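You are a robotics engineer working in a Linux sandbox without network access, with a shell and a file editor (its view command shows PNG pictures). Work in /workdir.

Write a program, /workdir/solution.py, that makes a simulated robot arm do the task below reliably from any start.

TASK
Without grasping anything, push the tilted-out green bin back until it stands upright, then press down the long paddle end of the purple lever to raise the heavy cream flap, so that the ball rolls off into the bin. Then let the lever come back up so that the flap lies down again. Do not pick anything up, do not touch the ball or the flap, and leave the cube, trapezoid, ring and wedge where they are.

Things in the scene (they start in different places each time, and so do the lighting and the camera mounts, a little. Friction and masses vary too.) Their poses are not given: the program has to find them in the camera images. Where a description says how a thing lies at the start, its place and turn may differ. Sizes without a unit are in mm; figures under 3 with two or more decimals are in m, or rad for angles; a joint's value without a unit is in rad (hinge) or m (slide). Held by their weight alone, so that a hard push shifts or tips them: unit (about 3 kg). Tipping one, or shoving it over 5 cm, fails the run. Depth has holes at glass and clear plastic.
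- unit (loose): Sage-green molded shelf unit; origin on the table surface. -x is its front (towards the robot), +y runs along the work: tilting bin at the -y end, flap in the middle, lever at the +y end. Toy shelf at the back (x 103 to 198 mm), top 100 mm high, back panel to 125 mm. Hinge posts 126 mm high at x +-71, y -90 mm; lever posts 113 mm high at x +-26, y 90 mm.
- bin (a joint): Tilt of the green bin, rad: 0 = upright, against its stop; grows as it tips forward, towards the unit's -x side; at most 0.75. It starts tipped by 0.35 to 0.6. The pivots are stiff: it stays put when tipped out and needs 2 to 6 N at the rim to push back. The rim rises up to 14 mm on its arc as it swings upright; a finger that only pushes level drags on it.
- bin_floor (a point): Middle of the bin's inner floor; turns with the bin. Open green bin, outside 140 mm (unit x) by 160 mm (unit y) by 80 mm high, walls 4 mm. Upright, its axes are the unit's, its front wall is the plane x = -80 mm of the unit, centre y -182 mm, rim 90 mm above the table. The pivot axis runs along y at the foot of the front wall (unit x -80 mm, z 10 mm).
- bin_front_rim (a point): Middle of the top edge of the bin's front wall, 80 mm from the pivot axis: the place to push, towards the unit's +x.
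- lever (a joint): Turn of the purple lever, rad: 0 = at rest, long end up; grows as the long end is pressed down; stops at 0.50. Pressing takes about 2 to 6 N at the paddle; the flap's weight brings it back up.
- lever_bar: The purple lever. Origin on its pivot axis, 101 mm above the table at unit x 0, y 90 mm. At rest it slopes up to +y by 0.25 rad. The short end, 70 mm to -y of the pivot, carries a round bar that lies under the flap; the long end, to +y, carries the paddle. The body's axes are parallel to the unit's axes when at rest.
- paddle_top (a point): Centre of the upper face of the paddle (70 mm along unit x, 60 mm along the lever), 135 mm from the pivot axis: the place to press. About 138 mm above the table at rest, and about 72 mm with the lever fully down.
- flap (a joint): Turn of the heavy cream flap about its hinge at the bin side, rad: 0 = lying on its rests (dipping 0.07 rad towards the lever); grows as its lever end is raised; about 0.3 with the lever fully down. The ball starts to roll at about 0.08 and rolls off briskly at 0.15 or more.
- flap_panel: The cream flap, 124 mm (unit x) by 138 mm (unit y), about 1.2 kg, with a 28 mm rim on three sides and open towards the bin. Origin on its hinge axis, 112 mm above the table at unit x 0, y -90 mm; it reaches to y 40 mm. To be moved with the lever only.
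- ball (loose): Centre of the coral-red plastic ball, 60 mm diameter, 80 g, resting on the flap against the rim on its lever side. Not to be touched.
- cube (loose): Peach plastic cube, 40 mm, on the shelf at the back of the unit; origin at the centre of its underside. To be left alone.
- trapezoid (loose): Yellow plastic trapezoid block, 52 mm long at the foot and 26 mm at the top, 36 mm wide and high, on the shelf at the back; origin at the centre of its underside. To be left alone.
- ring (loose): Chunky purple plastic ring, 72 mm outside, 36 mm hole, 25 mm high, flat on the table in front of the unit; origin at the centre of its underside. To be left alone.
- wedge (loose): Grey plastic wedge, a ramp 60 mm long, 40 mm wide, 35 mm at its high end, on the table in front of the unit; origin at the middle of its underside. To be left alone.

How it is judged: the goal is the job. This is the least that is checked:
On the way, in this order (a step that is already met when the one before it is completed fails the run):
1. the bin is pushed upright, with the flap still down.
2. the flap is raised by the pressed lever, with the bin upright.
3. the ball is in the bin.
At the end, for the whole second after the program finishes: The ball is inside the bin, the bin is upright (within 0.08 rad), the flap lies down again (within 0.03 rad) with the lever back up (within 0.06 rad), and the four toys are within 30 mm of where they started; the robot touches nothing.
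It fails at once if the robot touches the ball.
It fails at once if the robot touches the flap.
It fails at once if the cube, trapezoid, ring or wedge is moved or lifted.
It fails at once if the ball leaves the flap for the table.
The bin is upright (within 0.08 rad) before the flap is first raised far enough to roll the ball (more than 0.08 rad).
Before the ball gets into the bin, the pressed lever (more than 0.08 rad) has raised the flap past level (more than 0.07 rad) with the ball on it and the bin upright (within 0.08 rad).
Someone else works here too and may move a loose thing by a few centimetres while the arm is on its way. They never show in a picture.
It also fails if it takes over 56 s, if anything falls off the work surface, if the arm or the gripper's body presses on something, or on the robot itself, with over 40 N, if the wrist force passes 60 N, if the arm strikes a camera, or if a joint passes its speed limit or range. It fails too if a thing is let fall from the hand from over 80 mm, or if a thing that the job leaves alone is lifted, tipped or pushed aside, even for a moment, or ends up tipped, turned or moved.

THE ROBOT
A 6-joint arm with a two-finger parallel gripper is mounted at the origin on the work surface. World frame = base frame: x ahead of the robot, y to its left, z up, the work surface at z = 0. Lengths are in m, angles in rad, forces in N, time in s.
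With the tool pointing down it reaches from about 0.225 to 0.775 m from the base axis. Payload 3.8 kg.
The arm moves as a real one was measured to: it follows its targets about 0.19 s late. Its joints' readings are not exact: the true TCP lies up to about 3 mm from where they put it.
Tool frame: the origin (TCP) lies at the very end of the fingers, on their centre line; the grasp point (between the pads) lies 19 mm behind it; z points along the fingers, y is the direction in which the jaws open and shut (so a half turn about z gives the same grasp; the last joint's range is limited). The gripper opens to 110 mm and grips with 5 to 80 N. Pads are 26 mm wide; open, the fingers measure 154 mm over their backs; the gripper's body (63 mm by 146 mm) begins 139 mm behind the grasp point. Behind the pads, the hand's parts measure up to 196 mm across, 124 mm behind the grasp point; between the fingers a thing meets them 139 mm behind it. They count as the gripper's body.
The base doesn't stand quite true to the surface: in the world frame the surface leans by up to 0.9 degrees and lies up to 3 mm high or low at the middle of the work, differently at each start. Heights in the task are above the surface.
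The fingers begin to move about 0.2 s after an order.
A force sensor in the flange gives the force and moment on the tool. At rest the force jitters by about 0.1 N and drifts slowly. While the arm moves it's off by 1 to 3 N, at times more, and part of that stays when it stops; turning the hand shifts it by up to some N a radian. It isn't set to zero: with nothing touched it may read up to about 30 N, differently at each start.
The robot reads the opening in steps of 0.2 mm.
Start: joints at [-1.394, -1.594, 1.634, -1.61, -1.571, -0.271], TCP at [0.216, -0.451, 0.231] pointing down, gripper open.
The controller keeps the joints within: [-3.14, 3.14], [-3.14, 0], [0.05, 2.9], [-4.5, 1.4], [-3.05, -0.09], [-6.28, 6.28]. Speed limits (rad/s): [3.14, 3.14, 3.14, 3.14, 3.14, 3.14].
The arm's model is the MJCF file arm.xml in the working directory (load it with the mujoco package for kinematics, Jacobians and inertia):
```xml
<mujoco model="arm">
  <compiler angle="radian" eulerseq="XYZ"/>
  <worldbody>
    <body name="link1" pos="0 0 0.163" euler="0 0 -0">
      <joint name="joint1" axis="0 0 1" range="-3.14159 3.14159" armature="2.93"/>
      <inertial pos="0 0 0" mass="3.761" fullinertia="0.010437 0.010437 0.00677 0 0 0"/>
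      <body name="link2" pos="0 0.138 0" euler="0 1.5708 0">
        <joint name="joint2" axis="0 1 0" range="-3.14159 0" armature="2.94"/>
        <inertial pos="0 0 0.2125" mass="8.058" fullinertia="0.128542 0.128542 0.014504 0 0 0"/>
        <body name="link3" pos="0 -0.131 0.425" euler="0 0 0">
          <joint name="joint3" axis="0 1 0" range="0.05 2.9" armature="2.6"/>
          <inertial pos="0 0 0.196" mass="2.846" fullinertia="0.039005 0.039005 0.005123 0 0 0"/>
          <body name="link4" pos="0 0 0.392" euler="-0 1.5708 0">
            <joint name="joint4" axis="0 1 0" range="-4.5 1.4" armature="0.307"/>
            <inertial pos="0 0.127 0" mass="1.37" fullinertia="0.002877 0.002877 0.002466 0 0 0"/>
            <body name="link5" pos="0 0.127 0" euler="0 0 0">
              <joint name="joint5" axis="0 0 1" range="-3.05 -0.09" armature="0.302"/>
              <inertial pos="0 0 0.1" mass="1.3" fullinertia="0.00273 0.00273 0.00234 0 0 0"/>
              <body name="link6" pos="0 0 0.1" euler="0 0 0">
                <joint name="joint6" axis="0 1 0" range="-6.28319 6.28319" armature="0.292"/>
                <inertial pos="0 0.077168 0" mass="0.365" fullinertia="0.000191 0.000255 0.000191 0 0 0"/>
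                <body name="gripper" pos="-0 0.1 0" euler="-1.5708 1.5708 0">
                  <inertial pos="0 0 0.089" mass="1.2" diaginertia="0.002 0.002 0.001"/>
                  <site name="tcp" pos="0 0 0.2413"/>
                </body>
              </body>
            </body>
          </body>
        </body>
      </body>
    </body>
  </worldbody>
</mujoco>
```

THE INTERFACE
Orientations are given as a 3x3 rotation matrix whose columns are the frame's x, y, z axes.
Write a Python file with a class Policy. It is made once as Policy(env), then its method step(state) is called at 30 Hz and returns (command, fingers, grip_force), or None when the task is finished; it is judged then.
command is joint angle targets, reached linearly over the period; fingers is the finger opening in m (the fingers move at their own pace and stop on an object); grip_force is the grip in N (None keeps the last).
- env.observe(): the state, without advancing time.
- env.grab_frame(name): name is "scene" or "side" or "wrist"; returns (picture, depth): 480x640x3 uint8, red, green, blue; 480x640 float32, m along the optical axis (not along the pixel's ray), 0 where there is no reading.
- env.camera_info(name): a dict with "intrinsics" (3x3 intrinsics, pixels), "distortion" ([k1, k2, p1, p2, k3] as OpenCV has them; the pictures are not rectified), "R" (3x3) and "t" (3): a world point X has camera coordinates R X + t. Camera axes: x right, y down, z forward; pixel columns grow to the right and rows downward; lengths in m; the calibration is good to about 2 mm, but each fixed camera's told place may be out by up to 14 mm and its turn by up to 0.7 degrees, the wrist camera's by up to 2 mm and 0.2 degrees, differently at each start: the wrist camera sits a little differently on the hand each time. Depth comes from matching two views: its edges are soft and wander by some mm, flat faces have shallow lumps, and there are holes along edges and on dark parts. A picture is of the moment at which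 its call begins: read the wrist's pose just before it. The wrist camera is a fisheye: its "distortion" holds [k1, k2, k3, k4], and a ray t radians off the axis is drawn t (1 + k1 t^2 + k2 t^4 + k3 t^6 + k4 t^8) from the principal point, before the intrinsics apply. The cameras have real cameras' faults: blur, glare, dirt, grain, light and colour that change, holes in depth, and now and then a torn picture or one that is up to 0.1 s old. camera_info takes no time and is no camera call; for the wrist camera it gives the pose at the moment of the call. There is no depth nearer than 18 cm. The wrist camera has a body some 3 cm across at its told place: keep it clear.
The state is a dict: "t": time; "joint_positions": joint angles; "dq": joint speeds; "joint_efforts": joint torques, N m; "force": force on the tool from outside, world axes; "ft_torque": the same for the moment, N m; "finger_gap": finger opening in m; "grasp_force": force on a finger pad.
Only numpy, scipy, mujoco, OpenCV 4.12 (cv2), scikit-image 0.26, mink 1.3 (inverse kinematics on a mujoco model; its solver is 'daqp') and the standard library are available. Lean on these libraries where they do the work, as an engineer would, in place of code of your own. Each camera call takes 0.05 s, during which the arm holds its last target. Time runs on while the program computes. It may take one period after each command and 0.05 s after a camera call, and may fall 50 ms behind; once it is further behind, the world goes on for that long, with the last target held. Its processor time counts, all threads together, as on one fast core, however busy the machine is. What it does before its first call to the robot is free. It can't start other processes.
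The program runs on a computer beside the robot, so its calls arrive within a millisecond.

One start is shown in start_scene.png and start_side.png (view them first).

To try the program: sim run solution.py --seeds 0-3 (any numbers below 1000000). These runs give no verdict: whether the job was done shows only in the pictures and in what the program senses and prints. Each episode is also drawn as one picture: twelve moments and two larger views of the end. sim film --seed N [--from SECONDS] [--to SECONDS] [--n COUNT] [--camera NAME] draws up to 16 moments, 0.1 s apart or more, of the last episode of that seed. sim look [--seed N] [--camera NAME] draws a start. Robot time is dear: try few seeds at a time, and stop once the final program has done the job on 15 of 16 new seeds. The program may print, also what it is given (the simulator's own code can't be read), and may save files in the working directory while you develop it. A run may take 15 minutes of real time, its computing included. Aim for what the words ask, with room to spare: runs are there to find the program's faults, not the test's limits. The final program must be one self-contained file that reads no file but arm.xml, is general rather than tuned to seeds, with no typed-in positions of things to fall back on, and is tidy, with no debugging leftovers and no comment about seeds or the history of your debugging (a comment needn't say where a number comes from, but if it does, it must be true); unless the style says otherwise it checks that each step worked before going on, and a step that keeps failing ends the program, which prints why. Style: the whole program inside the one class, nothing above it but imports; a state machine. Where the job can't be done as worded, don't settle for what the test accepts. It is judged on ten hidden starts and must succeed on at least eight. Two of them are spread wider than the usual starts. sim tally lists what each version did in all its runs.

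```bash
cd /workdir; ls -la; sim --help; nproc; python -V
```

View /workdir/start_scene.png

View /workdir/start_side.png

```text
total 748
drwxr-xr-x  3 agent agent   4096 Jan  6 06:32 .
drwxr-xr-x 23 root  root    4096 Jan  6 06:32 ..
-rw-r--r--  1 agent agent   1907 Jan  1  1970 arm.xml
drwxr-xr-x  2 agent agent   4096 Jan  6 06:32 pics
-rw-r--r--  1 agent agent 452735 Jan  1  1970 start_scene.png
-rw-r--r--  1 agent agent 293334 Jan  1  1970 start_side.png
usage: sim [-h] {run,look,film,tally} ...

positional arguments:
  {run,look,film,tally}

options:
  -h, --help            show this help message and exit
4
Python 3.13.15
```

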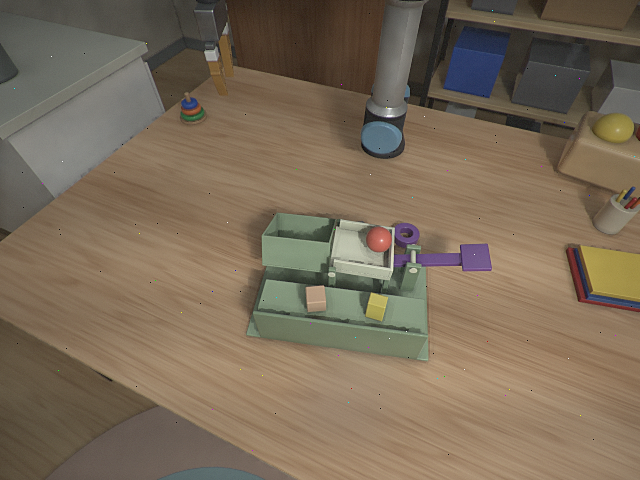

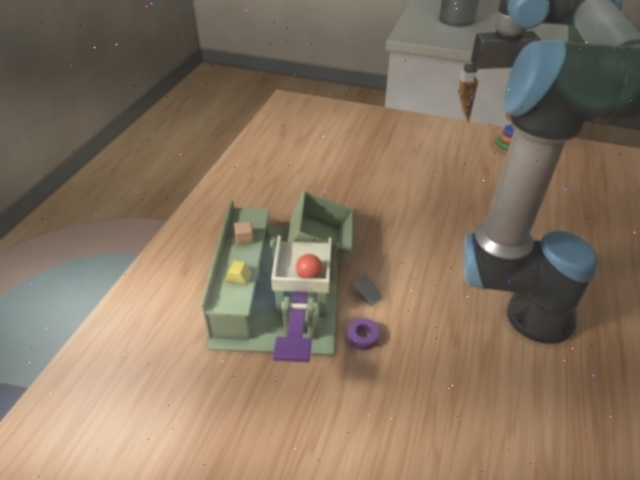

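```bash
cd /workdir; sim run --help; sim look --help; sim film --help; ls pics; sim tally
```

```text
usage: sim run [-h] [--seeds SEEDS] [--film] program

positional arguments:
  program

options:
  -h, --help     show this help message and exit
  --seeds SEEDS
  --film
usage: sim look [-h] [--seed SEED] [--camera CAMERA]

options:
  -h, --help       show this help message and exit
  --seed SEED
  --camera CAMERA
usage: sim film [-h] [--seed SEED] [--from START] [--to STOP] [--n N]
                [--camera CAMERA]

options:
  -h, --help       show this help message and exit
  --seed SEED
  --from START
  --to STOP
  --n N
  --camera CAMERA
no runs yet
```

```bash
cd /workdir; mkdir -p data; cat > cap.py <<'E'
import numpy as np, pickle, time, os
class Policy:
    def __init__(s, env):
        s.env=env
    def step(s, st):
        d={'st':st}
        for n in ['scene','side','wrist']:
            d[n]=[s.env.camera_info(n)]+[s.env.grab_frame(n) for i in range(2)]
        k=len(os.listdir('data'))
        pickle.dump(d,open(f'data/c{k}.pkl','wb'))
        print(k,st)
        if k==0:
            for n in ['scene','side','wrist']: print(d[n][0])
        return None
E
time sim run cap.py --seeds 0-5; ls data pics; sim look --seed 0 --camera wrist
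```

```text
seed 0: ran (1.6 s)
  peaks (forces smoothed over 0.04 s; joint_speed as a share of its limit): {'wrist_N': 0.03, 'joint_speed': 0.0}
  printed:
    1 {'t': 0.0, 'joint_positions': array([-1.394328, -1.59432 ,  1.63386 , -1.610292, -1.5708  , -0.27138 ]), 'dq': array([ 0.00084287, -0.00076694, -0.00261548, -0.00120592, -0.00232126,
           -0.00012277]), 'joint_efforts': array([-1.51644370e-01, -2.30226265e+01, -2.45992496e+01, -2.84572012e+00,
           -9.52239619e-03,  3.59845402e-03]), 'force': array([  3.90547851,   7.39964331, -12.38759652]), 'ft_torque': array([ 0.2704518 , -0.25277381, -0.06516242]), 'grasp_force': 0.0, 'finger_gap': 0.110504}
seed 1: ran (1.6 s)
  peaks (forces smoothed over 0.04 s; joint_speed as a share of its limit): {'wrist_N': 0.05, 'joint_speed': 0.0}
  printed:
    3 {'t': 0.0, 'joint_positions': array([-1.394292, -1.594284,  1.633812, -1.610328, -1.570788, -0.271284]), 'dq': array([-0.00077103,  0.00052729, -0.00245845,  0.00028885,  0.00233758,
            0.00246486]), 'joint_efforts': array([ 2.83650171e-01, -2.33309666e+01, -2.45691348e+01, -2.82609264e+00,
            3.56968562e-02,  8.32737385e-03]), 'force': array([ 1.07245463, -7.13036183, -3.19636162]), 'ft_torque': array([-0.08398555, -0.00934177,  0.00081854]), 'grasp_force': 0.0, 'finger_gap': 0.110504}
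seed 2: ran (1.6 s)
  peaks (forces smoothed over 0.04 s; joint_speed as a share of its limit): {'wrist_N': 0.05, 'joint_speed': 0.0}
  printed:
    2 {'t': 0.0, 'joint_positions': array([-1.394244, -1.594284,  1.633824, -1.610292, -1.570824, -0.271248]), 'dq': array([-0.00104276, -0.00137666,  0.0015152 ,  0.00117689,  0.00142552,
           -0.00158742]), 'joint_efforts': array([-2.50153190e-01, -2.29765432e+01, -2.46032021e+01, -2.84955333e+00,
           -1.72325752e-02, -6.46497755e-03]), 'force': array([ -0.29295635,  -2.65457193, -10.65094371]), 'ft_torque': array([-0.0315394 ,  0.15295385, -0.03647793]), 'grasp_force': 0.0, 'finger_gap': 0.110504}
seed 3: ran (1.6 s)
  peaks (forces smoothed over 0.04 s; joint_speed as a share of its limit): {'wrist_N': 0.03, 'joint_speed': 0.0}
  printed:
    0 {'t': 0.0, 'joint_positions': array([-1.39428 , -1.594284,  1.633788, -1.610292, -1.57074 , -0.271296]), 'dq': array([-0.00125933,  0.00130729,  0.00027372,  0.0010507 , -0.00075441,
           -0.00114482]), 'joint_efforts': array([-3.81753918e-01, -2.33376238e+01, -2.45765449e+01, -2.81809464e+00,
           -4.20282972e-02, -1.28808812e-03]), 'force': array([3.515799  , 0.04311212, 0.44015079]), 'ft_torque': array([-0.00010381, -0.04348251, -0.02520975]), 'grasp_force': 0.0, 'finger_gap': 0.110504}
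    {'intrinsics': array([[366.35,   0.  , 321.98],
           [  0.  , 366.46, 233.03],
           [  0.  ,   0.  ,   1.  ]]), 'distortion': array([-0.0326 ,  0.03686, -0.00016, -0.00024, -0.01284]), 'R': array([[-0.43842222,  0.89870402, -0.01081819],
           [ 0.73286706,  0.350501  , -0.58314228],
           [-0.52028053, -0.26359083, -0.812298  ]]), 't': array([ 0.24228852, -0.36594408,  1.2579466 ])}
    {'intrinsics': array([[535.39,   0.  , 319.5 ],
           [  0.  , 535.39, 239.5 ],
           [  0.  ,   0.  ,   1.  ]]), 'distortion': array([0., 0., 0., 0., 0.]), 'R': array([[-0.93639074, -0.3509014 , -0.00637165],
           [-0.21587901,  0.59020373, -0.77785333],
           [ 0.27671039, -0.72699915, -0.62841355]]), 't': array([0.51491724, 0.21651056, 1.22449846])}
    {'intrinsics': array([[298.56 ,   0.   , 316.316],
           [  0.   , 298.7  , 240.844],
           [  0.   ,   0.   ,   1.   ]]), 'distortion': array([-0.0221 , -0.00037, -0.00071, -0.00026]), 'R': array([[-9.01064663e-01, -4.33684468e-01,  5.06466488e-04],
           [-4.22833236e-01,  8.78777506e-01,  2.21273924e-01],
           [-9.64081353e-02,  1.99167963e-01, -9.75211564e-01]]), 't': array([-0.00729969,  0.46078673,  0.56839417])}
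seed 4: ran (1.6 s)
  peaks (forces smoothed over 0.04 s; joint_speed as a share of its limit): {'wrist_N': 0.03, 'joint_speed': 0.0}
  printed:
    4 {'t': 0.0, 'joint_positions': array([-1.39428 , -1.594284,  1.633824, -1.610268, -1.570788, -0.271308]), 'dq': array([-0.00058926,  0.00042258, -0.00102909, -0.00083171, -0.00159443,
            0.00074361]), 'joint_efforts': array([ 2.44367927e-01, -2.34506530e+01, -2.45688282e+01, -2.81793991e+00,
            9.90982947e-03, -4.93458960e-03]), 'force': array([-8.81495634, -0.78934342, -2.63645701]), 'ft_torque': array([-0.00817963,  0.2932687 , -0.05185567]), 'grasp_force': 0.0, 'finger_gap': 0.110504}
seed 5: ran (1.6 s)
  peaks (forces smoothed over 0.04 s; joint_speed as a share of its limit): {'wrist_N': 0.03, 'joint_speed': 0.0}
  printed:
    5 {'t': 0.0, 'joint_positions': array([-1.39428 , -1.59432 ,  1.633812, -1.610352, -1.570776, -0.271344]), 'dq': array([ 0.0011373 ,  0.00323585, -0.00126466, -0.00243786,  0.00085421,
           -0.00064323]), 'joint_efforts': array([-2.44659842e-01, -2.28724475e+01, -2.46244140e+01, -2.84993148e+00,
           -2.13766296e-02,  4.17611350e-03]), 'force': array([ 1.64889928, -8.68731207, -1.7146827 ]), 'ft_torque': array([-0.47904086, -0.13883102,  0.23702832]), 'grasp_force': 0.0, 'finger_gap': 0.110504}
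6 run
data:
c0.pkl
c1.pkl
c2.pkl
c3.pkl
c4.pkl
c5.pkl

pics:
picture: /workdir/pics/look_1.png

real	0m14.490s
user	0m0.037s
sys	0m0.004s
```

```bash
cd /workdir; cat > m.py <<'E'
import pickle,cv2,numpy as np
D=[pickle.load(open(f'data/c{k}.pkl','rb')) for k in range(6)]
for n in ['scene','side']:
    im=[d[n][1][0][...,::-1] for d in D]
    cv2.imwrite(f'pics/{n}.png',np.vstack([np.hstack(im[:3]),np.hstack(im[3:])]))
d=D[0]
im=[np.vstack([d[n][1][0][...,::-1],cv2.applyColorMap(np.clip(d[n][1][1]/1.6*255,0,255).astype('u1'),cv2.COLORMAP_TURBO)]) for n in ['scene','side','wrist']]
cv2.imwrite('pics/d.png',np.hstack(im))
for d in D:
    print([np.round(-d[n][0]['R'].T@d[n][0]['t'],3) for n in ['scene','side','wrist']])
E
python m.py; ls pics . 
```

View /workdir/pics/scene.png

View /workdir/pics/side.png

View /workdir/pics/d.png

```text
[array([1.029, 0.242, 0.811]), array([0.19 , 0.943, 0.941]), array([ 0.243, -0.521,  0.452])]
[array([1.023, 0.24 , 0.83 ]), array([0.225, 0.908, 0.951]), array([ 0.243, -0.521,  0.452])]
[array([1.036, 0.252, 0.806]), array([0.221, 0.927, 0.989]), array([ 0.243, -0.521,  0.452])]
[array([1.039, 0.226, 0.775]), array([0.236, 0.93 , 0.96 ]), array([ 0.243, -0.521,  0.452])]
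[array([1.044, 0.27 , 0.81 ]), array([0.248, 0.901, 0.975]), array([ 0.243, -0.521,  0.452])]
[array([1.033, 0.228, 0.811]), array([0.202, 0.914, 0.976]), array([ 0.243, -0.521,  0.452])]
.:
arm.xml
cap.py
data
m.py
pics
start_scene.png
start_side.png

pics:
d.png
look_1.png
scene.png
side.png
```

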